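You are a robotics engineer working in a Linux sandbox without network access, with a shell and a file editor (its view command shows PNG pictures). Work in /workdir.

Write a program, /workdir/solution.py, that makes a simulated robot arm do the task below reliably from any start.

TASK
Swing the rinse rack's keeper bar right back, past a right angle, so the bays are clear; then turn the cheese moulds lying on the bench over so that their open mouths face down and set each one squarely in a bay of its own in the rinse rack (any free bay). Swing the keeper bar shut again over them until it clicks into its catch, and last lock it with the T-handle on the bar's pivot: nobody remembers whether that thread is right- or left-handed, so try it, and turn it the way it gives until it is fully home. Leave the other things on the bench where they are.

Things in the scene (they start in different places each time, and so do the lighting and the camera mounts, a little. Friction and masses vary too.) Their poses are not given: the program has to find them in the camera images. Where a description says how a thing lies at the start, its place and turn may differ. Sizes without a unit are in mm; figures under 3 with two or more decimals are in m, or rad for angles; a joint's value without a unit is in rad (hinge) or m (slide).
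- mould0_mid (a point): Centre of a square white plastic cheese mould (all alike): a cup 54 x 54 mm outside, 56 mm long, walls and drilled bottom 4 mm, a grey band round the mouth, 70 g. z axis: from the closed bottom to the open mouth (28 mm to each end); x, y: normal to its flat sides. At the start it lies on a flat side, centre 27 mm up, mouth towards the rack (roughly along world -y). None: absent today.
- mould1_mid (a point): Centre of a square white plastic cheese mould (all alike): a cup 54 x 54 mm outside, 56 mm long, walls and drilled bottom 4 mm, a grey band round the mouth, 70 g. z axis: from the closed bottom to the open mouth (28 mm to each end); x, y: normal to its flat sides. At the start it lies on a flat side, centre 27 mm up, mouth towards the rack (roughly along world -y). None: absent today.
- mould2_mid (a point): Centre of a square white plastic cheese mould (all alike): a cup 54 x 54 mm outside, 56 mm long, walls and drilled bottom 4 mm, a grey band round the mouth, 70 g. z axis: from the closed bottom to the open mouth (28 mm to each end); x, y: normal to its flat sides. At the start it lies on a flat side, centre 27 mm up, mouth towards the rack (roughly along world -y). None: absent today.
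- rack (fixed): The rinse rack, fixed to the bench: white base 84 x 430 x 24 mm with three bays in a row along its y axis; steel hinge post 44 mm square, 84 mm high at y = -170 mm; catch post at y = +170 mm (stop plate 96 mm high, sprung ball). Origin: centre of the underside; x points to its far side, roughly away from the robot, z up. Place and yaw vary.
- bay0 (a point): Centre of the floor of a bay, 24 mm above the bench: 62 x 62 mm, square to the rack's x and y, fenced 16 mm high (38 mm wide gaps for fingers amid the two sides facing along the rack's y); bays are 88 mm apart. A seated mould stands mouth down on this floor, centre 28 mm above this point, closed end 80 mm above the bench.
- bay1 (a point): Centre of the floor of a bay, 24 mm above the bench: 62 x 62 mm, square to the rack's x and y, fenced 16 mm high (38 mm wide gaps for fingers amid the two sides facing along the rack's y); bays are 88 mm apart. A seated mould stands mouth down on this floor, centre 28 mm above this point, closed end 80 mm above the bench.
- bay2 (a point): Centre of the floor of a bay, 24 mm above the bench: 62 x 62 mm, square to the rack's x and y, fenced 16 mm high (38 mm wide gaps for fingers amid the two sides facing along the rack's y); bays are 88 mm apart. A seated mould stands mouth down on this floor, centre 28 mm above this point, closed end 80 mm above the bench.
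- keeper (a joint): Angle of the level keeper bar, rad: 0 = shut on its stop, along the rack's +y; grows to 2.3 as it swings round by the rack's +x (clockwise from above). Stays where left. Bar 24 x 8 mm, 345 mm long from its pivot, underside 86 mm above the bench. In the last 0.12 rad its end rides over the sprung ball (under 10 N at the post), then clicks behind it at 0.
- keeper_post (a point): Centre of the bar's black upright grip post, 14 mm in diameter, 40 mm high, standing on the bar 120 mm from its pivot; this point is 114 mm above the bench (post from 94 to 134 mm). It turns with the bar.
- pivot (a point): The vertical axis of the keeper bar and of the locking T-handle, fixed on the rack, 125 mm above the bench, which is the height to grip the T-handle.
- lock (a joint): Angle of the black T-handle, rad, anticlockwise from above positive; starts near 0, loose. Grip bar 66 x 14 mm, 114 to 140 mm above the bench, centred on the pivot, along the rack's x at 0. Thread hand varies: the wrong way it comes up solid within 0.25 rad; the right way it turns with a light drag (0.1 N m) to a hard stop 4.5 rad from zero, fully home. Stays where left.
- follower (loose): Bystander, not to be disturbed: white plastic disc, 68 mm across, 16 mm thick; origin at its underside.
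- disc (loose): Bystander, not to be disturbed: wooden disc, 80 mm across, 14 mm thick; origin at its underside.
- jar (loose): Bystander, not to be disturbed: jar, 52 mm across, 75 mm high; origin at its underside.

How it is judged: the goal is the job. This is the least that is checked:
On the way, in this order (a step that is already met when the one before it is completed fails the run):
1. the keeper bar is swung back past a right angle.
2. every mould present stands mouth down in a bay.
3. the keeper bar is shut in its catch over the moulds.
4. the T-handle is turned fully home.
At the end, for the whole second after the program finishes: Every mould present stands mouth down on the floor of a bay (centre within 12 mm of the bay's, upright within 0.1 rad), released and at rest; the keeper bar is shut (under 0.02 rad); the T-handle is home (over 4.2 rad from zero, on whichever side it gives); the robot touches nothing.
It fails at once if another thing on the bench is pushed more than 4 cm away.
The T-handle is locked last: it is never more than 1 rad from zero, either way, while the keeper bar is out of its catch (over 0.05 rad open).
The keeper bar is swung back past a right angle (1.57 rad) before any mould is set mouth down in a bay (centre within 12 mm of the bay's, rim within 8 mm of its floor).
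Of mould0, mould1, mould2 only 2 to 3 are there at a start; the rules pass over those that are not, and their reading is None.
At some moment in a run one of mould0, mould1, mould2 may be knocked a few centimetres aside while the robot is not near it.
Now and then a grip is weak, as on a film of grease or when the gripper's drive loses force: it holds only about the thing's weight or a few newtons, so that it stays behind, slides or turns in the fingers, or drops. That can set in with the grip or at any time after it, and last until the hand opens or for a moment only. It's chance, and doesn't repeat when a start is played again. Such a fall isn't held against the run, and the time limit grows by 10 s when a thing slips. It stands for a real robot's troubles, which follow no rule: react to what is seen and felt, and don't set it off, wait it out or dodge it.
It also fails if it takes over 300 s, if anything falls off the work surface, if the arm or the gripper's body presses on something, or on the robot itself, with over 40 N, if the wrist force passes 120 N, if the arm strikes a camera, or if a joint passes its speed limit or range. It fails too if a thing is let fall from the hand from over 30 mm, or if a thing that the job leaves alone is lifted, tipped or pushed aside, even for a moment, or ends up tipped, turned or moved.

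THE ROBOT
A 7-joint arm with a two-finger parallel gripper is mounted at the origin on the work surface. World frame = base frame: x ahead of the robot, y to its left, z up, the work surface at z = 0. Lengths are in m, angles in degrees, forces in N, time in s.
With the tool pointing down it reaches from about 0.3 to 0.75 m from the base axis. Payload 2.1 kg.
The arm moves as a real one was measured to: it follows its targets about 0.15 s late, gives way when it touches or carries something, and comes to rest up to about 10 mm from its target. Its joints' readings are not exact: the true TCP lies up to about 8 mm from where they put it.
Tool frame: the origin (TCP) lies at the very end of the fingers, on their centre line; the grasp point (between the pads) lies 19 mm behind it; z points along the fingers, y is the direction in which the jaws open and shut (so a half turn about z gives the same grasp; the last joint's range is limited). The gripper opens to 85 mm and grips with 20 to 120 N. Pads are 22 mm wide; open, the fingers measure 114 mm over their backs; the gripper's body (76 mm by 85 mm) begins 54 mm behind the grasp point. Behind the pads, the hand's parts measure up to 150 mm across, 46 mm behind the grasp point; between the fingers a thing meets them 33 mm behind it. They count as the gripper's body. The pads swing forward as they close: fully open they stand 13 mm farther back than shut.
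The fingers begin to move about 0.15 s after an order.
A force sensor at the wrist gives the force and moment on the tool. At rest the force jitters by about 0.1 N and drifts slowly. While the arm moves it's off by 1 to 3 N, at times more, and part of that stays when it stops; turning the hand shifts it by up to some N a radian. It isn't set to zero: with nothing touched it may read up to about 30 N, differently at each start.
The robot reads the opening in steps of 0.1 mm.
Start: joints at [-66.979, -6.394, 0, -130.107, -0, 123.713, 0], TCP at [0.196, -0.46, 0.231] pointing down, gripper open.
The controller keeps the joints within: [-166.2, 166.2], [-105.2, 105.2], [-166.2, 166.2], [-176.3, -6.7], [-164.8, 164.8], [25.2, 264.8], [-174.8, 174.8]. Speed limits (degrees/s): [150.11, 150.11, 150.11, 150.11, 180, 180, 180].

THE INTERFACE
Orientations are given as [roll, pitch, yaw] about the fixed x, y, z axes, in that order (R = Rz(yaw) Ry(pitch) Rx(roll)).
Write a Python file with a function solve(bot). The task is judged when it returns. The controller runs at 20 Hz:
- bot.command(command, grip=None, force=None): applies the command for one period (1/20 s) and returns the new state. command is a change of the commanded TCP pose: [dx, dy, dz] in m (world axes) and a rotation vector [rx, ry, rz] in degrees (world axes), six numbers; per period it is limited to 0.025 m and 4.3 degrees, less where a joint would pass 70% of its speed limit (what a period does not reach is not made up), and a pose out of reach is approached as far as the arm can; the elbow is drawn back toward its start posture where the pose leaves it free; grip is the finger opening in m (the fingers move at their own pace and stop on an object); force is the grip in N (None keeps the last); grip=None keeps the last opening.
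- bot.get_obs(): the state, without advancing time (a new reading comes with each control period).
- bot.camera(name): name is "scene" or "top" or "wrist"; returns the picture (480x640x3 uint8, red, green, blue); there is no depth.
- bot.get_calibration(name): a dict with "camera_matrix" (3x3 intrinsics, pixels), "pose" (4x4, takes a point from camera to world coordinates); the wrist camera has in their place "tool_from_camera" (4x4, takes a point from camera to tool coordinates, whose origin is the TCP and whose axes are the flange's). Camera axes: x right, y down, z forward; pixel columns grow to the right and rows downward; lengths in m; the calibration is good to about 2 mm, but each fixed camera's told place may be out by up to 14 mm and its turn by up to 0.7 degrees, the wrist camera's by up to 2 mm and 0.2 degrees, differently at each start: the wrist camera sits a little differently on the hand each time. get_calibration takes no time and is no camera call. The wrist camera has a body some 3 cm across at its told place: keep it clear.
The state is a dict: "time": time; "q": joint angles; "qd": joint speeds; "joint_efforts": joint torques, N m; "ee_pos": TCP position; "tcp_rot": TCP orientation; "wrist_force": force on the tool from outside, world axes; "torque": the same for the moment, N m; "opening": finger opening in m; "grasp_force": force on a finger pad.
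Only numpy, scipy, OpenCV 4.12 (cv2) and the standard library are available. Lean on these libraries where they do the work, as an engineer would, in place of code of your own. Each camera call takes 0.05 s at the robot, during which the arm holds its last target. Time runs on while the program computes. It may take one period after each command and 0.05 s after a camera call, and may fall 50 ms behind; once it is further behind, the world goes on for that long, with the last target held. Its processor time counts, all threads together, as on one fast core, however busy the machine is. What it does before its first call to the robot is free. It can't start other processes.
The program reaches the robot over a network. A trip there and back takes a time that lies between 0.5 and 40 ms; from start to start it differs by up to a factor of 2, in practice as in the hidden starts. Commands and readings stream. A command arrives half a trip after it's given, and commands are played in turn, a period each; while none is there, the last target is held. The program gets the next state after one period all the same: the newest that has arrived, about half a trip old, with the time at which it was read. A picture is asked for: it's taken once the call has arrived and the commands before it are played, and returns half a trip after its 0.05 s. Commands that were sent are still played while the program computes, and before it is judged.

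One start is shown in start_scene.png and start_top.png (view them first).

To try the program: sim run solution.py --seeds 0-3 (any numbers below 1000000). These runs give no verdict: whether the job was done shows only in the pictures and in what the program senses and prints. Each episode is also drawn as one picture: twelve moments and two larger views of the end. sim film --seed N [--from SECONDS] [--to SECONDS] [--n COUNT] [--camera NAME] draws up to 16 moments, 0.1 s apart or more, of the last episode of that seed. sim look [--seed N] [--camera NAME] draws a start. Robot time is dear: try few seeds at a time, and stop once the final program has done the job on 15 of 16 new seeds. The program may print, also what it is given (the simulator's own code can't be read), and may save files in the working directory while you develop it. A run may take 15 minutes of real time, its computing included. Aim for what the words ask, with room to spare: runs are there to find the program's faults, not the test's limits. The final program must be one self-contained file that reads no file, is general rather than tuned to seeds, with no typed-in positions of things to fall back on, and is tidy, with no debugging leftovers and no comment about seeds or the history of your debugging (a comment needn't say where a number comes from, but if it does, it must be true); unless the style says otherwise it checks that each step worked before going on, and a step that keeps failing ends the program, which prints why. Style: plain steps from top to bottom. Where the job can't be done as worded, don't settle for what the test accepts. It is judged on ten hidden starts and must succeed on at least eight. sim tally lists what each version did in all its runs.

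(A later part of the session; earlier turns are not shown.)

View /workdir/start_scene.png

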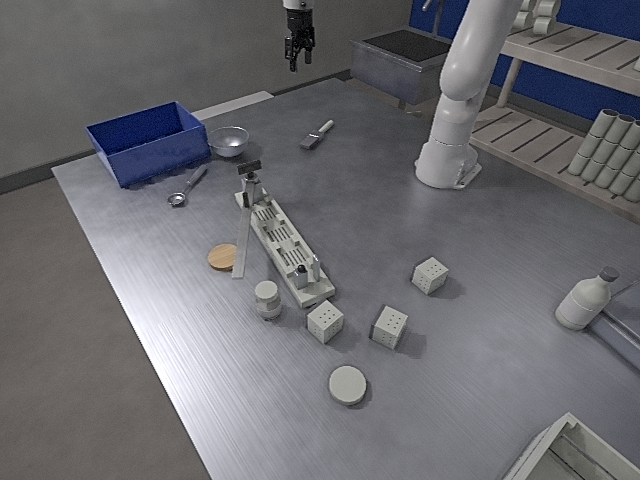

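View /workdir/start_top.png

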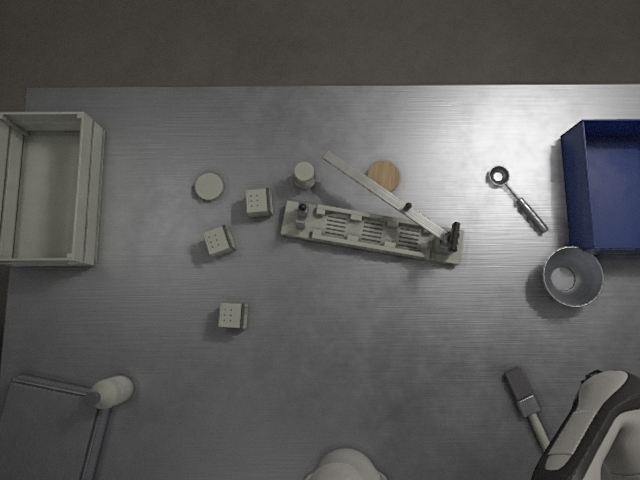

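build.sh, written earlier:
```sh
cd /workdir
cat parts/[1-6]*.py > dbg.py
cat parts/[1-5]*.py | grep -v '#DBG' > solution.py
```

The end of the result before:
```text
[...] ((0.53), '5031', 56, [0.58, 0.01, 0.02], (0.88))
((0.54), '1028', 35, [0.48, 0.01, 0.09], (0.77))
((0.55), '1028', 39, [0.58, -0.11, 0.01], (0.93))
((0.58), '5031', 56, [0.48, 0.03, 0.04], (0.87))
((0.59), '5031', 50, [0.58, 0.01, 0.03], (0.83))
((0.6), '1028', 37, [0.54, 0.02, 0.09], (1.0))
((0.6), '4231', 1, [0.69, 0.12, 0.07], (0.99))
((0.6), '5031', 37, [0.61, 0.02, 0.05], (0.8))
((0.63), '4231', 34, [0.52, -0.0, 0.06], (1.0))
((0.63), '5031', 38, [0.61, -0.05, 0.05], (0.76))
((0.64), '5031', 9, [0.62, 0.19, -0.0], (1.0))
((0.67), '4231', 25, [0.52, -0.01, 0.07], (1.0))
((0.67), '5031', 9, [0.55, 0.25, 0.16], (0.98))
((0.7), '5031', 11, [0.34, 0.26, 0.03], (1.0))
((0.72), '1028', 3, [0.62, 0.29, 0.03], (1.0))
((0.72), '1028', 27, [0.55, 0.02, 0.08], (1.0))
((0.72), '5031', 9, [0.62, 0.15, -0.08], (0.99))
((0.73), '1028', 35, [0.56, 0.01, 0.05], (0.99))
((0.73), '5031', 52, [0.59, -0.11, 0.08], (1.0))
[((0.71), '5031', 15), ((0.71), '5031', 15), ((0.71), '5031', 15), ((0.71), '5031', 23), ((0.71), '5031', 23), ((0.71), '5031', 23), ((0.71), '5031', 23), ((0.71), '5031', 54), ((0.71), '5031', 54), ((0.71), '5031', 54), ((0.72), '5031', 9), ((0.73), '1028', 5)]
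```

```bash
cd /workdir; python3 - <<'E'
def rep(a,b):
    global s
    assert a in s,a
    s=s.replace(a,b)
def cut(a,b,new=''):
    global s
    i=s.index(a);j=s.index(b,i);s=s[:i]+new+s[j:]
s=open('parts/2_vision.py').read()
rep('''    def keep_best(guesses, least_score):
        fits = [fit_edges(view, guess, MOULD_EDGES, FREE, (5, 3)) for guess in guesses]
        if fits:
            T, score = fit_edges(view, max(fits, key=lambda fit: fit[1])[0], MOULD_EDGES, FREE, (3, 2, 2))
            if score > least_score and all(distance(T, other) > 0.045 for other in moulds):
                moulds.append(T)
                outlines.append(cv2.convexHull(np.float32(view.project(apply(T, MOULD_POINTS)))))
''','''    def keep_best(guesses):
        fits = [fit_edges(view, guess, MOULD_EDGES, FREE, (5, 3)) for guess in guesses]
        if fits:
            T, score = fit_edges(view, max(fits, key=lambda fit: fit[1])[0], MOULD_EDGES, FREE, (3, 2, 2))
            points = apply(T, MOULD_POINTS)
            if score > 0.68 and view.sees(points).mean() > 0.55 and all(distance(T, other) > 0.045 for other in moulds):
                moulds.append(T)
                SC.append((round(score, 2), round(view.sees(points).mean(), 2)))  #DBG
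                outlines.append(cv2.convexHull(np.float32(view.project(points))))
''')
rep("keep_best(mould_guesses(view, pixels), 0.68)","keep_best(mould_guesses(view, pixels))");rep("keep_best([T], 0.72)","keep_best([T])")
rep("FREE = np.eye(6)","SC = []  #DBG\nFREE = np.eye(6)")
rep("TURN = FREE[[5]]\n","")
open('parts/2_vision.py','w').write(s)

s=open('parts/4_plan.py').read()
rep("def solids(self):","def solids(self, without=None):")
rep("for mould in self.moulds)]","for mould in self.moulds if mould is not without)]")
rep("def room(self, poses, points):","def room(self, poses, points, without=None):");rep("gap(points, self.solids()), points","gap(points, self.solids(without)), points")
cut("    def update(self","    def forget",'''    def update(self, view, expected=()):
        """Take over the moulds that a picture shows resting on the bench or the rack, and return them."""
        seen = []
        for mould in find_moulds(view, [*expected, *self.moulds]):
            corners = apply(inv(self.rack) @ mould, MOULD_POINTS)
            over_rack = np.any(np.all(abs(corners[:, :2]) < (0.045, 0.215), axis=1))
            if not -0.02 < corners[:, 2].min() < (0.085 if over_rack else 0.022):
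                continue
            known = nearest(self.moulds, mould, 0.014)
            if known is not None and self.seated(known) and mould[2, 2] < -np.cos(10 * DEG):
                mould = known                                   # it was seen better from straight above
            seen.append(levelled(mould) if abs(mould[2, :3]).max() > np.cos(5 * DEG) else mould)
        for mould in seen:
            self.forget(mould)
        self.moulds += seen
        return seen

''')
rep("room = scene.room([pose], points)","room = scene.room([pose], points, without=mould)")
rep("    for _, pose, opening in sorted(","    for cost, pose, opening in sorted(")
rep("            return pose, opening\n    return None","            return cost, pose, opening\n    return np.inf, None, None")
rep('''"""The hand pose and opening that get''','''"""The cost, hand pose and opening that get''')
open('parts/4_plan.py','w').write(s)

s=open('parts/5_steps.py').read()
cut("def locate_bystanders","def locate_bays",'''def locate_bystanders(scene, views):
    """The jar and the bottle: the two things among the moulds that are tall enough to be in the hand's way."""
    bench = frame(Z * scene.bench)
    x, y, score = find_round(views, [(scene.bench + 0.075, 0.023)], (-0.15, 0.45))
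    if score > 0.3:
        scene.bystanders.append(block(bench, x, y, 0.03, 0.03, 0.079, rounding=0.03))
    rings = [(scene.bench + z, radius) for z, radius in ((0.158, 0.0135), (0.146, 0.0135), (0.092, 0.03), (0, 0.03))]
    x, y, score = find_round(views, rings, (0.33, 0.65))
    if score > 0.19:
        scene.bystanders += [block(bench, x, y, r, r, height, rounding=r) for r, height in ((0.036, 0.125), (0.02, 0.168))]


''')
cut("def inspect","def in_hand",'''def inspect(arm, scene, mould, yaw):
    """Look at a mould from straight above. Returns its frame, or None if it is not there."""
    arm.grip = 0.085
    travel(arm, scene, upright(mould[:3, 3] + Z * 0.11, yaw))
    scene.forget(mould)
    return nearest(scene.update(arm.look(), [mould]), mould, 0.07)


''')
cut("    pose = None\n    for _ in range(3):","    print(\"   grasp\"",'''    pose = None
    for _ in range(4):
        looked_from, (_, pose, opening) = pose, plan_grasp(scene, mould, may_lean)
        if pose is None:
            say(arm, "a mould lies where the hand cannot get hold of it")
            return None
        arm.grip = opening
        if looked_from is not None and np.all(abs(pose - looked_from) < np.repeat((0.015, 0.2), 3)):
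            break
        travel(arm, scene, at_height(pose, pose[2] + 0.07))
        mould = nearest(scene.update(arm.look()), mould, 0.04)
        if mould is None:
            return None
    else:
        return None
''')
rep("arm.fingers(plan[1])","arm.fingers(opening)")
cut("def load_moulds","        mould = inspect(arm, scene, mould, np.pi / 2)",'''def recheck_bays(arm, scene):
    """Look over the rack once more. Returns whether the moulds all still stand in their bays."""
    count = len(scene.moulds)
    travel(arm, scene, upright(apply(scene.rack, (0.04, 0, 0.18)), heading(scene.rack)))
    seen = scene.update(arm.look())
    for mould in [mould for mould in scene.moulds if nearest(seen, mould, 0.001) is None]:
        inspect(arm, scene, mould, np.pi / 2)
    return len(scene.moulds) == count and all(map(scene.seated, scene.moulds))


def load_moulds(arm, scene):
    """Move moulds one grasp at a time until a look round finds all of them seated."""
    count, searches, misses = 2, 0, 0
    for _ in range(30):
        count = min(max(count, len(scene.moulds)), len(scene.bays))
        loose = [mould for mould in scene.moulds if not scene.seated(mould)]
        if not loose:
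            if len(scene.moulds) >= count and (count == len(scene.bays) or searches > 0):
                if recheck_bays(arm, scene):
                    return
            elif searches < TRIES:
                survey(arm, scene, WIDE_SWEEP if searches % 2 else SWEEP)
                searches += 1
            else:
                raise Failure("a mould is missing and cannot be found")
            continue

        # The easiest and nearest mould goes first, but one astray on the rack before any other.
        may_lean = misses < 2
        mould = min(loose, key=lambda T: plan_grasp(scene, T, may_lean)[0] + distance(T, arm.tool) - 3 * (T[2, 3] > scene.bench + 0.04))
''')
rep("pick(arm, scene, mould, may_lean=misses < 2)","pick(arm, scene, mould, may_lean)")
rep("survey(arm, scene, SWEEP[::-1])","survey(arm, scene, SWEEP)")
cut("def turn_handle","# ---------------------------------------------------------------- the job",'''def turn_handle(arm, by, rate, free_torque):
    """Turn the gripped handle. Returns how far it went and whether it came up solid."""
    start, solid = arm.goal[5] + wrap(hand_pose(arm.tool)[5] - arm.goal[5]), False

    def resisted():
        nonlocal solid
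        solid = (free_torque - arm.torque[2]) * np.sign(by) > 0.7
        return solid or arm.opening > 0.022

    arm.move(arm.goal + by * np.eye(6)[5], speed=0.1, force=30, turn=rate, stop=resisted)
    arm.wait()
    print("   turn", by, arm.goal[5] - start, solid, arm.torque[2] - free_torque, arm.opening)  #DBG
    return arm.goal[5] + wrap(hand_pose(arm.tool)[5] - arm.goal[5]) - start, solid


def lock(arm, scene):
    """Try the thread one way, then turn the handle home the way it gives, in strokes."""
    phases = ((0.6, 0.45), (LOCK_HOME - 0.3, 1.2), (LOCK_HOME + 0.4, 0.35))     # up to this angle, at this rate
    centre, clear = apply(scene.pivot, Z * 0.115), scene.bench + 0.165
    bearing, yaw_at_zero = np.arctan2(centre[1], centre[0]), heading(scene.pivot)
    arm.grip = 0.06
    travel(arm, scene, at_height(upright(centre, yaw_at_zero), clear))
    angle, way = find_handle(arm.look(), scene.pivot, 0), 1
    for _ in range(2 * TRIES):
        # Of the two grips half a turn apart, take the one that leaves the wrist room for the rest.
        middle = bearing - (way * min(LOCK_HOME - abs(angle), np.pi) / 2 if abs(angle) > 0.5 else 0)
        grip = upright(centre, middle + wrap(yaw_at_zero + angle - middle, np.pi))
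        arm.go(at_height(grip, clear))
        solid = False
        if arm.creep(grip, speed=0.05, force=10):
            free_torque = arm.torque[2]
            arm.fingers(0, force=80)
            for _ in range(6):
                goal, rate = next((phase for phase in phases if phase[0] > way * angle + 0.15), phases[-1])
                stroke = min(goal - way * angle, 160 * DEG - way * (arm.goal[5] - bearing))
                if stroke < 0.1 or not 0.008 < arm.opening < 0.022:
                    break
                turned, solid = turn_handle(arm, way * stroke, rate, free_torque)
                angle += turned
                if solid and way * angle > 0.5:
                    break
                if solid:
                    say(arm, "the thread does not give that way")
                    way = -way
            arm.fingers(0.06 if arm.opening < 0.03 else 0.085)
        arm.go(at_height(arm.goal, clear), speed=0.15)
        angle = find_handle(arm.look(), scene.pivot, angle)
        say(arm, f"T-handle at {angle:.2f} rad" + (", solid" if solid else ""))
        if solid and abs(angle) > LOCK_HOME - 0.2:
            return
    raise Failure("the T-handle does not turn home")


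''')
rep('''    arm.go(at_height(arm.goal, scene.bench + 0.16), speed=0.15)
    arm.grip = 0.085
    arm.go(rack_viewpoint(scene.rack))
    scene.keeper = find_keeper(arm.look(), scene.rack)
    say(arm, f"keeper at {scene.keeper:.3f} rad")
''','''    arm.go(at_height(arm.goal, scene.bench + 0.16), speed=0.15)
    look_at_keeper(arm, scene)
''')
rep("def swing_keeper",'''def look_at_keeper(arm, scene):
    arm.grip = 0.085
    arm.go(rack_viewpoint(scene.rack))
    scene.keeper = find_keeper(arm.look(), scene.rack)
    say(arm, f"keeper at {scene.keeper:.3f} rad")


def swing_keeper''')
rep('''        lock(arm, scene)
''','''        lock(arm, scene)
        look_at_keeper(arm, scene)
        if scene.keeper > KEEPER_SHUT:
            raise Failure("the keeper bar left its catch while the handle was turned")
''')
rep("if scene.keeper < 0.02:","if scene.keeper < KEEPER_SHUT:")
open('parts/5_steps.py','w').write(s)
s=open('parts/1_head.py').read()
rep("KEEPER_OPEN = 2.0\n","KEEPER_OPEN = 2.0\nKEEPER_SHUT = 0.015\n")
open('parts/1_head.py','w').write(s)
E
sh build.sh; cat > t6.py <<'E'
from t2 import *
import dbg
for f in sys.argv[1:]:
  V=views(f);sc=Scene();sc.rack=refine_rack(V[1],find_rack(V[0]),.032,LEVEL)
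  for i,v in enumerate(V[1:],1):
    SC.clear();ms=find_moulds(v)
    print(i,'tcp',v.tool[:3,3].round(2),' | '.join('%s %.2f %.2f/%.2f'%(m[:3,3].round(3),m[2,2],*s) for m,s in zip(ms,SC)))
E
python3 t6.py d/run_5031.pkl
```

```text
1 tcp [ 0.67 -0.19  0.22] 
2 tcp [ 0.67 -0.19  0.23] 
3 tcp [ 0.57 -0.19  0.09] 
4 tcp [ 0.59 -0.11  0.09] 
5 tcp [ 0.61 -0.02  0.09] 
6 tcp [0.54 0.05 0.27] [0.593 0.196 0.034] 0.02 0.85/0.98
7 tcp [0.7  0.12 0.27] [0.593 0.199 0.033] 0.01 0.74/1.00
8 tcp [0.62 0.3  0.27] [0.591 0.201 0.036] -0.00 0.81/1.00 | [0.495 0.481 0.03 ] 0.03 0.87/1.00
9 tcp [0.48 0.36 0.27] [0.334 0.265 0.032] 0.04 0.80/1.00 | [0.494 0.479 0.035] 0.02 0.86/1.00
10 tcp [0.34 0.36 0.27] [0.334 0.266 0.034] 0.00 0.83/1.00
11 tcp [0.38 0.12 0.27] [0.337 0.262 0.033] -0.02 0.71/1.00 | [0.594 0.196 0.035] 0.03 0.87/0.94
12 tcp [0.34 0.27 0.14] [0.333 0.268 0.033] 0.02 0.76/1.00
13 tcp [0.33 0.27 0.11] [0.332 0.271 0.031] -0.00 0.89/1.00 | [0.591 0.207 0.037] 0.02 0.88/0.70
14 tcp [0.34 0.27 0.06] [0.336 0.272 0.058] 0.01 0.86/0.86
15 tcp [0.41 0.15 0.05] [0.414 0.155 0.054] -1.00 0.87/0.84
16 tcp [0.41 0.15 0.14] [0.59  0.2   0.036] 0.02 0.85/0.89 | [0.415 0.153 0.032] -1.00 0.85/1.00
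17 tcp [0.41 0.15 0.14] [0.415 0.153 0.032] -1.00 0.85/1.00
18 tcp [0.41 0.15 0.1 ] [0.415 0.154 0.033] -1.00 0.90/1.00
19 tcp [0.42 0.15 0.06] [0.416 0.155 0.062] -1.00 0.93/0.88
20 tcp [ 0.6  -0.02  0.1 ] [ 0.603 -0.021  0.101] -1.00 0.92/0.88
21 tcp [ 0.6  -0.03  0.17] [ 0.603 -0.025  0.057] -1.00 0.86/1.00
22 tcp [0.59 0.2  0.15] [0.591 0.203 0.034] 0.03 0.83/1.00
23 tcp [0.59 0.2  0.1 ] [0.59  0.207 0.034] 0.00 0.87/1.00 | [ 0.597 -0.021  0.057] -1.00 0.80/0.97
24 tcp [0.59 0.21 0.06] [0.589 0.208 0.059] 0.02 0.85/0.86
25 tcp [0.47 0.09 0.05] [0.472 0.088 0.055] -1.00 0.88/0.84
26 tcp [0.47 0.08 0.14] [ 0.598 -0.025  0.06 ] -1.00 0.76/0.95 | [0.476 0.085 0.033] -1.00 0.90/1.00
27 tcp [0.47 0.08 0.14] [ 0.598 -0.026  0.06 ] -1.00 0.79/0.94 | [0.476 0.085 0.033] -1.00 0.87/1.00
28 tcp [0.47 0.08 0.1 ] [ 0.597 -0.024  0.06 ] -1.00 0.79/0.70 | [0.476 0.086 0.033] -1.00 0.84/1.00
29 tcp [0.48 0.09 0.06] [0.478 0.087 0.062] -1.00 0.93/0.86
30 tcp [ 0.58 -0.11  0.1 ] [ 0.583 -0.108  0.101] -1.00 0.90/0.88
31 tcp [ 0.59 -0.11  0.17] [ 0.585 -0.11   0.056] -1.00 0.86/1.00 | [ 0.598 -0.026  0.056] -1.00 0.84/1.00
32 tcp [0.5  0.47 0.14] [0.489 0.484 0.035] 0.02 0.77/1.00
33 tcp [0.38 0.12 0.27] 
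34 tcp [0.34 0.36 0.27] 
35 tcp [0.48 0.36 0.27] [0.494 0.48  0.034] 0.02 0.85/1.00
36 tcp [0.62 0.3  0.27] [0.495 0.481 0.029] 0.03 0.87/1.00 | [ 0.596 -0.027  0.062] -1.00 0.80/0.62
37 tcp [0.7  0.12 0.27] [ 0.598 -0.027  0.06 ] -1.00 0.93/1.00 | [ 0.584 -0.112  0.06 ] -1.00 0.85/1.00
38 tcp [0.54 0.05 0.27] [ 0.586 -0.114  0.06 ] -1.00 0.80/0.97
39 tcp [0.5  0.48 0.14] [0.49  0.483 0.035] 0.04 0.75/1.00
40 tcp [0.49 0.48 0.11] [0.488 0.484 0.035] 0.02 0.84/1.00
41 tcp [0.49 0.49 0.06] [0.488 0.487 0.063] 0.00 0.91/0.88
42 tcp [0.49 0.49 0.14] [0.491 0.483 0.035] 0.02 0.80/1.00
43 tcp [0.49 0.48 0.11] [0.49  0.483 0.035] 0.02 0.86/1.00
44 tcp [0.49 0.48 0.06] [0.491 0.486 0.062] 0.01 0.91/0.86
45 tcp [0.46 0.12 0.05] [0.464 0.127 0.05 ] -0.01 0.88/0.86
46 tcp [0.47 0.13 0.14] [0.468 0.123 0.036] 0.04 0.72/1.00
47 tcp [0.47 0.12 0.14] [0.468 0.124 0.034] 0.02 0.77/1.00
48 tcp [0.47 0.12 0.1 ] [0.469 0.127 0.033] 0.00 0.89/1.00 | [ 0.6   -0.022  0.061] -1.00 0.82/1.00
49 tcp [0.47 0.13 0.06] [0.471 0.129 0.059] -0.00 0.86/0.84 | [ 0.598 -0.021  0.06 ] -1.00 0.76/0.80
50 tcp [ 0.59 -0.1   0.19] [ 0.599 -0.027  0.057] -1.00 0.85/1.00 | [ 0.586 -0.111  0.057] -1.00 0.89/1.00
51 tcp [0.47 0.13 0.14] [0.468 0.124 0.033] 0.01 0.81/1.00
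52 tcp [0.46 0.12 0.1 ] [0.469 0.127 0.033] -0.01 0.89/1.00 | [ 0.6   -0.022  0.06 ] -1.00 0.84/1.00
53 tcp [0.47 0.13 0.06] [0.472 0.128 0.059] 0.02 0.84/0.83 | [ 0.598 -0.021  0.06 ] -1.00 0.74/0.80
54 tcp [0.47 0.09 0.06] [0.475 0.087 0.056] -1.00 0.85/0.84
55 tcp [0.47 0.09 0.14] [ 0.597 -0.025  0.06 ] -1.00 0.79/0.94 | [0.477 0.085 0.033] -1.00 0.88/1.00
56 tcp [ 0.58 -0.11  0.19] [ 0.586 -0.111  0.058] -1.00 0.85/1.00 | [ 0.599 -0.027  0.057] -1.00 0.82/1.00
57 tcp [0.47 0.08 0.14] [ 0.598 -0.025  0.06 ] -1.00 0.76/0.94 | [0.477 0.086 0.033] -1.00 0.86/1.00
58 tcp [0.47 0.08 0.1 ] [0.477 0.086 0.033] -1.00 0.87/1.00 | [ 0.597 -0.024  0.06 ] -1.00 0.78/0.70
59 tcp [0.48 0.09 0.06] [0.479 0.087 0.062] -1.00 0.94/0.88
60 tcp [ 0.57 -0.2   0.1 ] [ 0.567 -0.194  0.101] -1.00 0.91/0.88
61 tcp [ 0.57 -0.2   0.17] [ 0.568 -0.199  0.057] -1.00 0.84/1.00 | [ 0.587 -0.112  0.057] -1.00 0.86/1.00
62 tcp [ 0.67 -0.2   0.23] 
63 tcp [ 0.55 -0.28  0.17] 
64 tcp [ 0.55 -0.28  0.17] 
65 tcp [ 0.55 -0.28  0.17]
```

```bash
cd /workdir; python3 - <<'E'
s=open('parts/2_vision.py').read().replace("score > 0.68","score > 0.65");open('parts/2_vision.py','w').write(s)
s=open('parts/5_steps.py').read()
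i=s.index("def inspect");j=s.index("def in_hand")
s=s[:i]+'''def inspect(arm, scene, mould, yaw):
    """Look at a mould from above, twice if need be. Returns its frame, or None if it is not there."""
    arm.grip = 0.085
    for pose in (upright(mould[:3, 3] + Z * 0.11, yaw), upright(mould[:3, 3] + (0.02, 0, 0.17), yaw - np.pi / 3)):
        travel(arm, scene, pose)
        scene.forget(mould)
        found = nearest(scene.update(arm.look(), [mould]), mould, 0.07)
        if found is not None:
            return found
    return None


'''+s[j:]
open('parts/5_steps.py','w').write(s)
E
sh build.sh; sim run dbg.py --seeds 27,28,34
```

```text
seed 27: ran (190.05 s, 5.45 s of it while the program computed)
  peaks (forces smoothed over 0.04 s; joint_speed as a share of its limit): {'wrist_N': 16.94, 'joint_speed': 0.57}
  printed:
       keeper 0.8714638 0.9000000000000001 [[0.5795 0.2875]
     [0.9236 0.893 ]]
       3.2 s  rack at [ 0.52  -0.094  0.004], keeper at 0.92 rad
       keeper 0.71537775 2.0000000000000004 [[0.4374 0.2907]
     [1.9974 1.9895]]
      10.8 s  keeper at 1.997 rad
       bay [-0.0005 -0.0871  0.0238] 0.3740766862777918
       bay [-0.0015  0.0015  0.0245] 0.3586587349292408
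       bay [-0.0028  0.0905  0.0243] 0.3646423321293711
       round 0.7660000000000006 0.08200000000000021 0.46516579389572144 0.23487636
       round 0.30600000000000016 0.5300000000000002 0.25130119919776917 0.15616208
      26.2 s  3 moulds found
       grasp [0.5061 0.2113 0.0317] [ 0. 33. 86.] 0.078
       at [ 0.8477  0.2184 -1.0786]
      34.4 s  the grip is weak or the mould slipped as it was lifted
       grasp [0.507  0.2099 0.0319] [-0. 33. 87.] 0.078
       at [ 0.5855  0.1079 -1.1579]
       in hand [ 1.8 -0.1  0.6] [-0.4 -0.3  0.1]
       set down [0.4135 0.1505 0.0312] [  0. -57.  90.]
       in hand [-0.4 -0.1  1.1] [ 0.1 -1.4  0.5]
      53.7 s  mould set down
       grasp [0.4173 0.1512 0.0314] [ 0.  0. 89.] 0.078
       at [-1.1795  0.2854 -1.3545]
       in hand [ 1.6 -2.1  0.6] [ 0.1  0.1 -0.2]
       insert [ 0.5  0.2 -0.3] [ 0.  -0.1 85.2]
       offset [ 1.4 -2.  27. ]
      66.7 s  mould seated
       grasp [0.3397 0.417  0.0317] [ 0.  0. 60.] 0.078
       at [-1.803   0.7122 -1.1711]
       in hand [ 0.4 -2.2  0.8] [-0.6  0.6  0.5]
       set down [0.3932 0.2753 0.0314] [ 0.  1. 90.]
       in hand [ 0.1 -0.3 -0.2] [ 0.6  0.2 -0.3]
      80.6 s  mould set down
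       grasp [0.3957 0.2779 0.0316] [ 0. 33. 91.] 0.078
       at [-2.4698  1.1221 -1.7277]
       in hand [ 0.6 -2.4  1.5] [-1.3 -0.6  0.9]
       set down [0.4157 0.24   0.034 ] [  0. -58.  90.]
       in hand [-0.3 -0.4  1.4] [ 0.5 -1.7  0.1]
      95.8 s  mould set down
       grasp [0.4193 0.239  0.0319] [ 0.  0. 87.] 0.078
       at [-0.9246  0.0502 -1.1734]
       in hand [ 1.4 -1.8  0.8] [ 0.1  0.3 -0.3]
       insert [ 0.5  0.4 -0.3] [ 0.2 -0.  85.1]
       offset [ 0.8 -3.2 27.1]
     109.1 s  mould seated
       grasp [0.6746 0.0926 0.0321] [  0. -28.  75.] 0.078
       at [-1.7191 -0.6017 -1.2559]
       in hand [ 2.5 -2.3  2.7] [-0.8  0.1  0.9]
       set down [0.4    0.     0.0314] [  0. -28.  90.]
       in hand [ 0.2 -0.   0.1] [ 0.1  0.1 -0. ]
     123.7 s  mould set down
       grasp [0.4049 0.0033 0.0313] [-0. 33. 89.] 0.078
       at [-0.6914 -0.1874 -1.4221]
       in hand [ 2.1 -0.9  1. ] [-1.4 -1.2  0.8]
       set down [0.3985 0.0349 0.0309] [  0. -58.  75.]
       in hand [ 0.1 -0.4  0.5] [ 0.6  0.1 -0.2]
     138.8 s  mould set down
       grasp [0.4021 0.0347 0.0317] [ 0.  0. 73.] 0.078
       at [-0.881   0.8745 -1.5273]
       in hand [ 1.6 -1.6  0.9] [-0.7 -0.  -0.1]
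       insert [0.5 0.1 0.5] [ 0.2  0.2 85.2]
       offset [ 0.8 -3.4 28.4]
     152.7 s  mould seated
       keeper 0.85044026 -0.009999999999999988 [[ 0.5839  0.4978]
     [ 0.0014 -0.0013]]
     166.6 s  keeper at 0.001 rad
       handle 0 [0.0364 0.0402 0.0484 0.0416 0.0388 0.0296 0.0833 0.1685 0.4763 0.6702 0.8259 0.6887 0.5116 0.3247 0.1437 0.0568 0.0471 0.0447 0.0484 0.043 ]
       turn 0.5946999620437724 0.5829843926769973 False -0.0900595874050631 0.012635
       turn 1.7930580470447928 1.7907065643556777 False -0.06436380488518942 0.012635
       handle 2.3769049165783347 [0.0794 0.0732 0.0839 0.1149 0.1251 0.2349 0.2655 0.3185 0.3774 0.4745 0.661  0.4893 0.3655 0.1898 0.1573 0.1227 0.1467 0.1187 0.1114 0.0901]
     175.9 s  T-handle at 2.38 rad
       turn 1.81551182279564 1.8264820094457117 False -0.08957890439628168 0.012502000000000001
       turn 0.7270886640044374 0.34667146499677726 True -0.08015055312909593 0.012502000000000001
       handle 4.508900313263995 [0.076  0.0952 0.1056 0.1281 0.1937 0.276  0.3494 0.4627 0.5835 0.7374 0.7082 0.6026 0.3612 0.175  0.1499 0.1307 0.2121 0.2006 0.1915 0.1931]
     186.6 s  T-handle at 4.45 rad, solid
       keeper 0.91966796 -0.009999999999999988 [[ 0.6143  0.4535]
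     [ 0.0018 -0.0036]]
     188.6 s  keeper at 0.002 rad
     188.6 s  done: 3 moulds seated, keeper shut, T-handle home
    d/run_4231.pkl
seed 28: ran (170.54 s, 5.01 s of it while the program computed)
  peaks (forces smoothed over 0.04 s; joint_speed as a share of its limit): {'wrist_N': 17.4, 'joint_speed': 0.55}
  printed:
       keeper 1.0892416 0.25000000000000006 [[0.7107 0.6622]
     [0.2553 0.2558]]
       3.3 s  rack at [ 0.593 -0.025 -0.001], keeper at 0.26 rad
       keeper 1.001889 2.0000000000000004 [[0.6804 0.429  0.2805 0.2338 0.1665]
     [1.9975 2.0036 1.9873 1.7036 1.6992]]
      12.4 s  keeper at 1.997 rad
       bay [ 0.0029 -0.0878  0.0292] 0.45326658818789023
       bay [0.0014 0.001  0.0302] 0.45088492099446326
       bay [-0.0002  0.0897  0.0305] 0.4209482998866619
       round 0.7400000000000005 0.09000000000000022 0.41533032059669495 0.27055606
       round 0.2580000000000001 0.48200000000000015 0.30733588337898254 0.16476041
      27.9 s  3 moulds found
       grasp [0.5098 0.1896 0.0323] [  0.  33. 109.] 0.078
       at [ 0.3223  0.2809 -1.1773]
       in hand [0.9 1.9 1.7] [-0.7 -1.7  0.9]
       set down [0.4636 0.1242 0.0272] [  0. -59. 105.]
       in hand [-0.2 -0.1  0.2] [ 0.2 -0.2 -0.1]
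      44.8 s  mould set down
       grasp [0.4692 0.1242 0.032 ] [  0.   0. 103.] 0.078
       at [-0.5575  0.2784 -1.3157]
       in hand [1.9 0.9 0.5] [-0.6 -0.6 -0.1]
       insert [ 0.7  0.2 -0. ] [ 0.2 -0.1 78.4]
       offset [ 0.6 -2.1 26. ]
      56.7 s  mould seated
       grasp [0.3798 0.2872 0.031 ] [  0.  33. 101.] 0.078
       at [-0.9657 -0.3951 -1.2416]
       in hand [0.6 0.8 1.2] [-1.4 -1.3  1.1]
       set down [0.435  0.2029 0.0268] [  0. -58.  90.]
       in hand [ 0.1 -0.1  0.1] [0.1 0.4 0.1]
      72.8 s  mould set down
       grasp [0.4415 0.2022 0.032 ] [ 0.  0. 88.] 0.078
       at [-0.6655  0.1852 -1.2918]
      78.4 s  the grip is weak or the mould slipped as it was lifted
       grasp [0.4441 0.2018 0.0319] [ 0.  0. 87.] 0.078
       at [-0.7998  0.3123 -1.3519]
      87.4 s  the grip is weak or the mould slipped as it was lifted
       grasp [0.4466 0.2014 0.0321] [ 0.  0. 87.] 0.078
       at [-0.4683 -0.3474 -1.3341]
       in hand [1.6 1.  0.5] [-0.6  0.6 -0.1]
       insert [ 0.8 -1.1  0.1] [ 0.4  0.7 78.5]
       offset [ 0.6 -4.3 27.2]
     103.4 s  mould seated
       grasp [0.6722 0.2124 0.0346] [-0. 33. 82.] 0.078
       at [-0.0555 -0.5615 -0.9124]
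       in hand [0.5 1.7 1.8] [-1.1 -1.1  1.1]
       set down [0.4636 0.1242 0.0269] [  0. -58.  90.]
       in hand [ 0.1 -0.1  0.3] [0.  0.4 0.1]
     120.4 s  mould set down
       grasp [0.4658 0.1239 0.0321] [ 0.  0. 87.] 0.078
       at [-0.5034  0.3476 -1.3879]
       in hand [1.9 1.1 0.3] [-0.8  0.2  0. ]
       insert [0.6 0.3 1. ] [ 0.2 -0.  78.5]
       offset [ 0.1 -2.9 27.8]
     133.8 s  mould seated
       keeper 1.155903 -0.009999999999999988 [[ 0.7412  0.3202  0.1064]
     [ 0.0006 -0.0396  1.784 ]]
     147.5 s  keeper at 0.001 rad
       handle 0 [0.0262 0.0323 0.0303 0.034  0.0416 0.0625 0.1567 0.3069 0.5286 0.7324 0.9515 0.7951 0.5142 0.1929 0.0609 0.0526 0.0437 0.0469 0.0471 0.0518]
       turn 0.5892115200228983 0.579614173943734 False -0.0024393626299521187 0.012635
       turn 2.061115559755123 2.059193109739901 False 0.10462525998002462 0.012635
       handle 2.647718888704216 [0.0533 0.1455 0.1939 0.2633 0.2499 0.2052 0.1859 0.2154 0.3793 0.5119 0.7022 0.5454 0.3456 0.1709 0.1051 0.066  0.0575 0.0579 0.0419 0.0499]
     156.8 s  T-handle at 2.65 rad
       turn 1.55151791709589 1.5654266510879893 False 0.14707291489399626 0.012635
       turn 0.7265367155299369 0.3515701755335363 True 0.1401196032345795 0.012635
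       handle 4.508405808945115 [0.0764 0.0956 0.125  0.1535 0.1922 0.1796 0.2647 0.3681 0.5478 0.7394 0.8474 0.6055 0.3835 0.1794 0.1554 0.1453 0.1971 0.1948 0.1941 0.1698]
     167.1 s  T-handle at 4.47 rad, solid
       keeper 1.1802329 -0.01999999999999999 [[ 0.7751  0.2482  0.0515]
     [ 0.0005 -0.0396  1.7208]]
     169.0 s  keeper at 0.001 rad
     169.0 s  done: 3 moulds seated, keeper shut, T-handle home
    d/run_7680.pkl
seed 34: ran (178.24 s, 5.27 s of it while the program computed)
  peaks (forces smoothed over 0.04 s; joint_speed as a share of its limit): {'wrist_N': 17.52, 'joint_speed': 0.55}
  printed:
       keeper 1.0579325 0.32000000000000006 [[0.5003 0.4471]
     [0.3404 0.3451]]
       3.4 s  rack at [ 0.539 -0.007  0.004], keeper at 0.34 rad
       keeper 0.6690201 2.0200000000000005 [[0.2866 0.2707 0.1911]
     [2.0182 2.0187 2.0191]]
      12.3 s  keeper at 2.018 rad
       bay [-0.0001 -0.0837  0.0251] 0.3100249470075798
       bay [-0.0012  0.0048  0.0257] 0.3163425576194651
       bay [-0.0023  0.0938  0.0257] 0.32961583591186283
       round 0.7660000000000006 0.07800000000000021 0.5629526972770691 0.23936404
       round 0.28600000000000014 0.5280000000000002 0.27233216166496277 0.15138233
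      27.5 s  3 moulds found
       grasp [0.3979 0.2508 0.0313] [  0.  33. 128.] 0.078
       at [-0.3327 -0.3331 -1.2264]
       in hand [0.6 0.8 1.5] [-0.4 -0.2  0.7]
       set down [0.3988 0.186  0.0322] [  0. -57.  90.]
       in hand [-0.2 -0.1  0.8] [ 0.  -0.9  0.3]
      44.4 s  mould set down
       grasp [0.4047 0.1875 0.0331] [ 0.  0. 88.] 0.078
       at [-1.1136  0.1447 -1.31  ]
       in hand [1.4 0.4 1. ] [-0.7 -0.2  0. ]
       insert [1.1 0.3 0.5] [ 0.8 -0.3 92.9]
       offset [ 0.6 -1.4 26.8]
      56.7 s  mould seated
       grasp [0.6448 0.0937 0.0336] [-0. 33. 47.] 0.067
       at [-0.3894 -0.4916 -0.7545]
       in hand [0. 2. 2.] [-1.8 -0.5  1.7]
       set down [0.3985 0.0349 0.0325] [  0. -57.  90.]
       in hand [ 0.3 -0.7  0.6] [ 1.1  0.1 -0.7]
      74.6 s  mould set down
       grasp [0.4    0.0373 0.0326] [ 0.  0. 87.] 0.078
       at [-1.003   0.8257 -1.6264]
       in hand [1.6 0.4 0.8] [-0.6 -0.1 -0.1]
       insert [ 1.3 -0.8  0. ] [ 0.6 -0.4 92.8]
       offset [ 0.6 -2.8 27.7]
      88.3 s  mould seated
       grasp [0.4221 0.4752 0.0338] [ 0.  0. 97.] 0.078
       at [-1.8611  1.5894 -0.5817]
       in hand [ 1.6 -0.2  1.8] [-0.3  0.3 -0.6]
       set down [0.3932 0.2753 0.0324] [ 0. -0. 90.]
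       in hand [ 0.   0.  -0.1] [-0.   0.   0.1]
     101.9 s  mould set down
       grasp [0.3982 0.2772 0.0321] [ 0. 33. 90.] 0.078
       at [-1.5364  0.5363 -1.3262]
       in hand [-0.1 -0.   2.8] [-0.6 -1.3  0.9]
       set down [0.3932 0.2753 0.0341] [  0. -58.  90.]
       in hand [ 0.2 -0.4  0.5] [ 0.8  0.2 -0.4]
     117.7 s  mould set down
       grasp [0.3982 0.2769 0.033 ] [ 0.  0. 88.] 0.078
       at [-1.0991  0.3609 -1.2972]
     123.3 s  the grip is weak or the mould slipped as it was lifted
       grasp [0.4008 0.2772 0.0332] [ 0.  0. 88.] 0.078
       at [-1.0247 -0.0274 -1.2461]
       in hand [1.  0.4 1.1] [-0.6 -0.   0. ]
       insert [ 0.9 -0.7  0.9] [ 0.8  0.1 92.9]
       offset [ 0.1 -4.3 28.6]
     139.6 s  mould seated
       keeper 0.7745161 -0.01999999999999999 [[ 0.43    0.2406]
     [ 0.0031 -0.0324]]
     153.6 s  keeper at 0.003 rad
       handle 0 [0.0395 0.0341 0.0287 0.0379 0.0586 0.1095 0.1519 0.2341 0.391  0.5089 0.5225 0.5235 0.2905 0.1079 0.045  0.0297 0.0351 0.0533 0.0635 0.0852]
       turn 0.6108974938843575 0.15136258872453312 True -0.6833034669302773 0.012635
     158.2 s  the thread does not give that way
       turn -0.7355704012998524 -0.7306757077595294 False 0.06777130593575181 0.012635
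       turn -2.553288619260843 -2.5736311653754296 False -0.3826011013142316 0.012635
       handle -3.1200337362363517 [0.1358 0.1294 0.0726 0.0413 0.0388 0.0497 0.0874 0.1929 0.3928 0.6287 0.8426 0.7087 0.4782 0.328  0.2101 0.1148 0.1249 0.0805 0.0846 0.0983]
     164.8 s  T-handle at -3.10 rad
       turn -1.1047651985525024 -1.1075316238461652 False 0.03577060893889944 0.012635
       turn -0.7299961217991751 -0.3436803374752029 True -0.006195887403206479 0.012635
       handle -4.502143535419288 [0.1057 0.089  0.0941 0.0888 0.0993 0.0753 0.1257 0.1993 0.2897 0.4101 0.2319 0.4237 0.3306 0.2809 0.1948 0.2513 0.1934 0.0972 0.0781 0.0901]
     174.9 s  T-handle at -4.51 rad, solid
       keeper 0.808861 -0.01999999999999999 [[ 0.4812  0.3659]
     [ 0.0012 -0.0172]]
     176.7 s  keeper at 0.001 rad
     176.7 s  done: 3 moulds seated, keeper shut, T-handle home
    d/run_8209.pkl
seed 27 drawn, picture: /workdir/pics/film_10_27.png
seed 28 drawn, picture: /workdir/pics/film_10_28.png
seed 34 drawn, picture: /workdir/pics/film_10_34.png
3 run
```

```bash
cd /workdir; cat > t7.py <<'E'
from t2 import *
out=[]
for f in sys.argv[1:]:
  V=views(f);rack=refine_rack(V[1],find_rack(V[0]),.032,LEVEL);shots=pickle.load(open(f,'rb'))[1]
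  for i,v in enumerate(V[1:],1):
    p=apply(inv(rack),v.tool[:3,3])
    if abs(p[0])<.02 and abs(p[1])<.11 and .14<p[2]<.18:
        m=nearest(find_moulds(v),v.tool,.13)
        if m is None: continue
        try: r=refine_rack(v,rack,.008,FREE)
        except Failure: continue
        o=apply(inv(r),m[:3,3]);o[1]=wrap(o[1],.088);print(f,i,o*1000,wrap(heading(m)-heading(r),np.pi/2)/DEG)
        if len(out)<6: out.append(cv2.resize(shots[i][1][150:350,230:430,::-1],(600,600),interpolation=cv2.INTER_CUBIC))
cv2.imwrite('m.png',np.vstack([np.hstack(out[:3]),np.hstack(out[3:6])]))
E
python3 t7.py d/run_4231.pkl d/run_7680.pkl d/run_8209.pkl d/run_5031.pkl; python3 lg.py d/run_7680.pkl 99.5 103 2
```

View /workdir/pics/film_10_28.png

```text
99.58 [593.8 -24.8 102.6] [593.2 -24.1  98.8] [-179.4    0.4   79.3] F [-7.2  4.5 11.1] 0.20 53.2 55 [   4   20   -7 -117    3  136  -83]
99.68 [597.8 -25.3 100.4] [593.2 -23.8  98.8] [-179.4    0.3   79.3] F [-7.3  4.3 10.9] 0.18 53.2 55 [   4   20   -7 -117    3  136  -83]
99.78 [597.8 -25.2  99.1] [593.2 -23.6  98.7] [-179.4    0.3   79.3] F [-7.4  4.5 10.8] 0.19 53.2 55 [   4   20   -6 -117    3  136  -83]
99.88 [597.4 -25.2  97.0] [593.6 -23.7  98.8] [-179.4    0.2   79.2] F [-7.3  4.6 10.9] 0.19 53.2 55 [   4   20   -6 -117    3  136  -83]
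99.98 [597.1 -25.4  94.2] [593.8 -24.0  98.7] [-179.5    0.1   79.2] F [-7.2  4.3 11.2] 0.19 53.2 55 [   4   20   -6 -117    3  136  -83]
100.08 [597.0 -25.9  90.9] [593.3 -24.3  97.6] [-179.5    0.0   79.1] F [-6.9  4.2 11.1] 0.19 53.2 55 [   3   20   -6 -117    3  136  -83]
100.18 [597.0 -26.4  87.1] [592.3 -24.5  95.3] [-179.5   -0.0   79.1] F [-7.4  4.0 10.9] 0.19 53.2 55 [   3   20   -6 -117    3  137  -83]
100.28 [597.3 -26.8  83.3] [591.6 -24.5  92.0] [-179.5   -0.0   79.1] F [-7.0  4.3 11.0] 0.18 53.2 55 [   3   20   -6 -117    3  137  -83]
100.38 [597.7 -27.3  79.4] [591.5 -24.7  88.0] [-179.6    0.0   79.0] F [-7.4  4.1 11.2] 0.19 53.2 55 [   3   21   -5 -118    3  138  -83]
100.48 [598.2 -27.7  75.7] [591.7 -25.0  83.9] [-179.6    0.2   78.9] F [-7.9  4.1 10.9] 0.18 53.2 55 [   3   21   -5 -118    3  138  -83]
100.58 [598.6 -28.0  72.1] [591.9 -25.4  79.8] [-179.6    0.3   78.8] F [-7.2  4.2 10.8] 0.19 53.2 55 [   3   22   -5 -118    3  139  -83]
100.68 [598.9 -28.3  68.6] [592.1 -25.7  75.9] [-179.6    0.5   78.7] F [-7.3  4.6 10.4] 0.18 53.2 55 [   3   22   -5 -118    2  139  -83]
100.78 [599.2 -28.5  65.2] [592.2 -26.1  72.4] [-179.6    0.6   78.6] F [-7.2  4.6 11.3] 0.19 53.2 55 [   3   22   -5 -118    2  139  -82]
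100.88 [599.5 -28.6  61.9] [592.3 -26.4  69.1] [-179.6    0.7   78.5] F [-7.6  4.4 10.8] 0.19 53.2 55 [   3   23   -5 -118    2  140  -82]
100.98 [599.8 -28.7  58.4] [592.4 -26.6  65.9] [-179.6    0.8   78.5] F [-7.3  4.1 10.6] 0.19 53.2 55 [   2   23   -5 -118    2  140  -82]
101.08 [600.0 -28.7  55.0] [592.4 -26.8  62.5] [-179.6    0.8   78.5] F [-7.1  4.4 10.9] 0.19 53.2 55 [   2   24   -5 -118    2  140  -82]
101.18 [600.2 -28.7  51.5] [592.4 -26.8  59.1] [-179.6    0.9   78.4] F [-6.7  4.2 11.2] 0.19 53.2 55 [   2   24   -5 -118    2  141  -82]
101.28 [600.5 -28.6  48.1] [592.6 -27.1  56.2] [-179.7    0.9   78.4] F [-9.4  4.8 17.3] 0.20 53.2 55 [   2   24   -5 -117    2  141  -82]
101.38 [595.0 -30.2  57.3] [593.5 -27.2  56.2] [-179.8    0.8   78.4] F [-8.8  3.8 17.0] 0.20 53.2 55 [   2   24   -4 -117    2  141  -82]
101.48 [595.0 -30.2  57.3] [593.8 -27.7  56.5] [-179.9    1.0   78.4] F [-7.1  4.8 11.8] 0.20 53.2 55 [   2   24   -4 -117    1  141  -82]
101.58 [595.0 -30.2  57.3] [593.8 -27.9  56.5] [-179.9    1.2   78.4] F [-8.0  4.8 13.1] 0.22 53.2 55 [   2   24   -4 -117    1  141  -81]
101.68 [595.0 -30.2  57.3] [593.8 -27.9  56.5] [-179.9    1.3   78.4] F [-7.4  4.7 11.5] 0.21 54.5 0 [   2   24   -4 -117    1  141  -81]
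101.78 [595.0 -30.2  57.3] [593.8 -28.3  56.5] [-179.9    1.4   78.3] F [-7.6  4.3 11.2] 0.19 66.6 0 [   2   24   -4 -117    1  141  -81]
101.88 [595.0 -30.2  57.3] [593.8 -28.5  56.6] [-179.9    1.4   78.3] F [-7.4  4.4 11.5] 0.19 67.0 0 [   2   24   -4 -117    1  141  -81]
101.98 [590.2 -30.5  62.7] [593.8 -28.7  56.5] [-179.9    1.4   78.3] F [-7.2  4.3 11.6] 0.20 67.0 0 [   2   24   -4 -117    1  141  -81]
102.08 [589.5 -31.9  69.1] [593.9 -28.7  56.6] [-179.9    1.5   78.3] F [-7.1  4.2 11.3] 0.19 67.0 0 [   2   24   -4 -117    1  141  -81]
102.18 [588.9 -32.2  79.9] [594.3 -29.3  57.8] [-180.0    1.7   78.4] F [-7.3  4.5 11.0] 0.19 67.0 0 [   2   24   -4 -117    0  141  -81]
102.28 [589.1 -32.3  92.5] [595.0 -30.1  63.2] [180.0   1.9  78.3] F [-7.0  4.0  9.9] 0.19 67.0 0 [   2   24   -4 -117    0  140  -80]
102.38 [590.0 -32.3 105.0] [596.1 -30.4  74.3] [179.9   2.0  78.3] F [-6.5  3.6 10.2] 0.20 67.0 0 [   2   23   -4 -117   -1  139  -80]
102.48 [590.7 -32.0 113.9] [597.0 -30.4  89.3] [179.9   2.0  78.3] F [-7.3  5.1 12.1] 0.19 67.0 0 [   2   21   -4 -116   -1  137  -80]
102.58 [591.4 -31.0 118.6] [597.3 -30.2 103.8] [179.9   2.0  78.3] F [-6.7  4.0 11.9] 0.19 67.0 0 [   2   20   -4 -116   -1  136  -80]
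102.68 [591.8 -28.2 124.4] [596.7 -30.0 113.8] [179.9   1.9  78.3] F [-7.2  4.1 12.6] 0.19 67.0 0 [   2   19   -4 -116   -1  135  -80]
102.78 [591.5 -27.1 136.0] [596.0 -29.7 118.4] [179.9   1.8  78.2] F [-7.5  4.7 12.0] 0.19 68.4 0 [   2   18   -4 -116   -1  134  -80]
102.88 [591.8 -26.4 152.3] [596.2 -29.5 122.0] [180.0   1.7  78.2] F [-7.2  4.5 10.3] 0.19 81.5 0 [   1   18   -4 -116   -1  133  -80]
102.98 [593.2 -26.3 164.4] [597.8 -29.8 131.7] [180.0   1.6  78.1] F [-7.1  5.0 10.2] 0.19 85.0 0 [   1   17   -3 -115   -1  132  -80]
Traceback (most recent call last):
  File "/workdir/t7.py", line 14, in <module>
    cv2.imwrite('m.png',np.vstack([np.hstack(out[:3]),np.hstack(out[3:6])]))
                                   ~~~~~~~~~^^^^^^^^^
ValueError: need at least one array to concatenate
```

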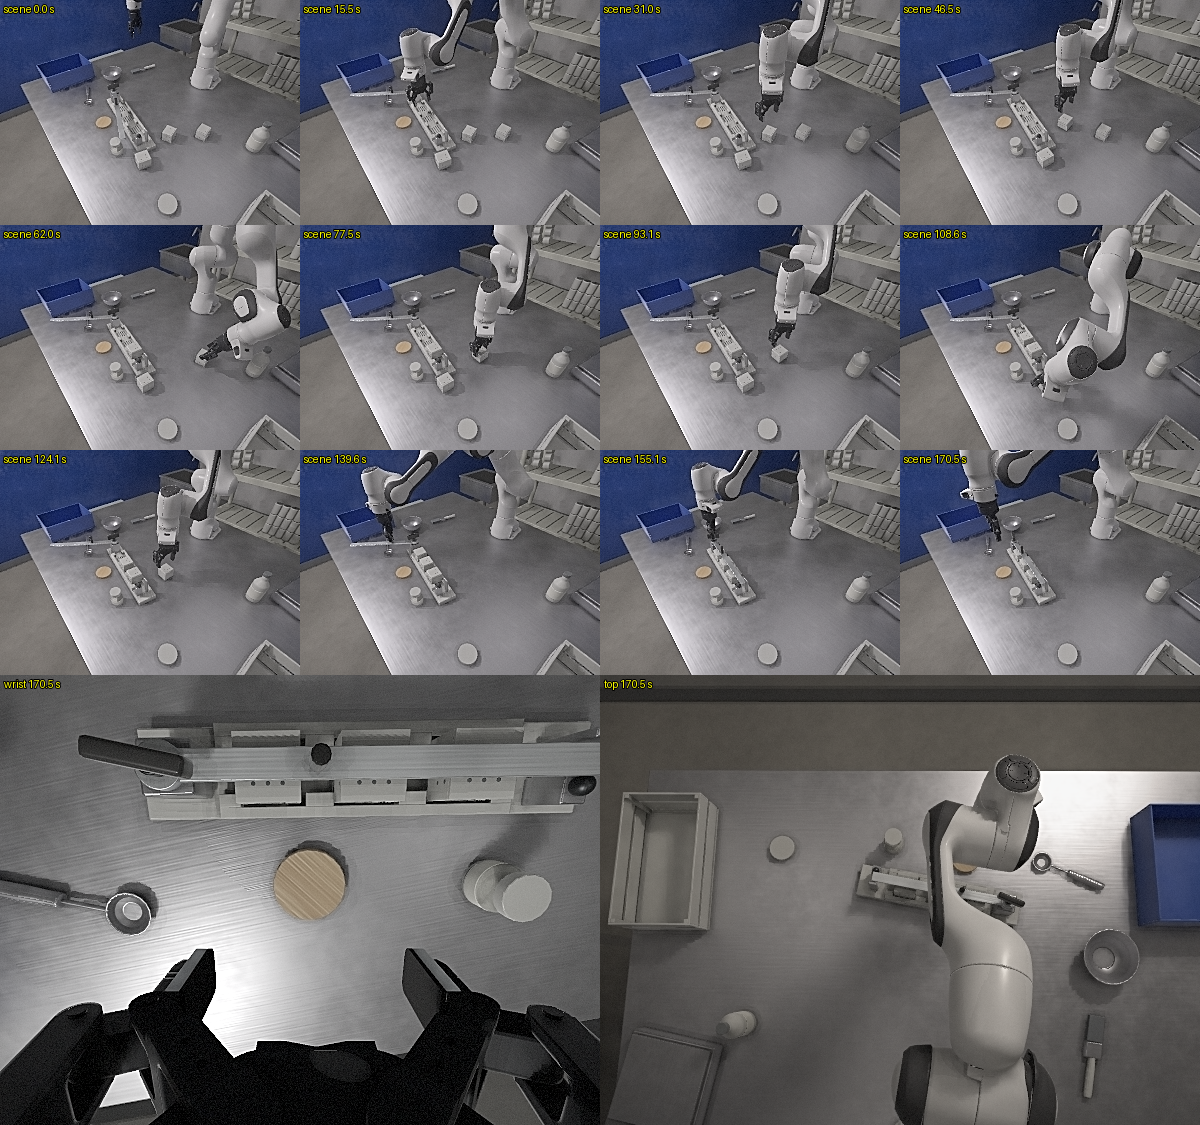

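```bash
cd /workdir; python3 - <<'E'
s=open('t7.py').read()
s=s.replace("""        try: r=refine_rack(v,rack,.008,FREE)
        except Failure: continue
""","""        if p[1]<-.04: continue
        M=RACK_EDGES[(RACK_EDGES[:,1]<p[1]-.045)|(abs(RACK_EDGES[:,0])>.04)]
        r,sc=max((fit_edges(v,rack@frame((a,b,.003)),M,FREE,(4,3,2,2)) for a in (-.003,0,.003) for b in (0,.004)),key=lambda f:f[1]);print(round(sc,2),end=' ')
""")
open('t7.py','w').write(s)
E
python3 t7.py d/run_4231.pkl d/run_7680.pkl d/run_8209.pkl d/run_5031.pkl
```

```text
0.81 d/run_4231.pkl 24 [ 1.944 -1.067 51.176] -0.5709735389182311
0.83 d/run_4231.pkl 39 [ 0.709 -0.867 44.954] 0.11562753961882698
0.82 d/run_7680.pkl 21 [ 2.486 -0.776 51.159] -0.13674647719887248
0.79 d/run_7680.pkl 37 [ 1.633 -1.641 46.091] -0.33625608489406433
0.77 d/run_8209.pkl 21 [ 1.254 -0.214 51.112] -0.2683192358056146
0.74 d/run_8209.pkl 31 [ 0.79  -0.372 45.564] -0.25683486224235336
0.83 d/run_5031.pkl 21 [ 2.062 -2.006 47.255] 1.012280851404326
0.83 d/run_5031.pkl 31 [ 1.486  0.967 45.42 ] -0.612827427613448
```

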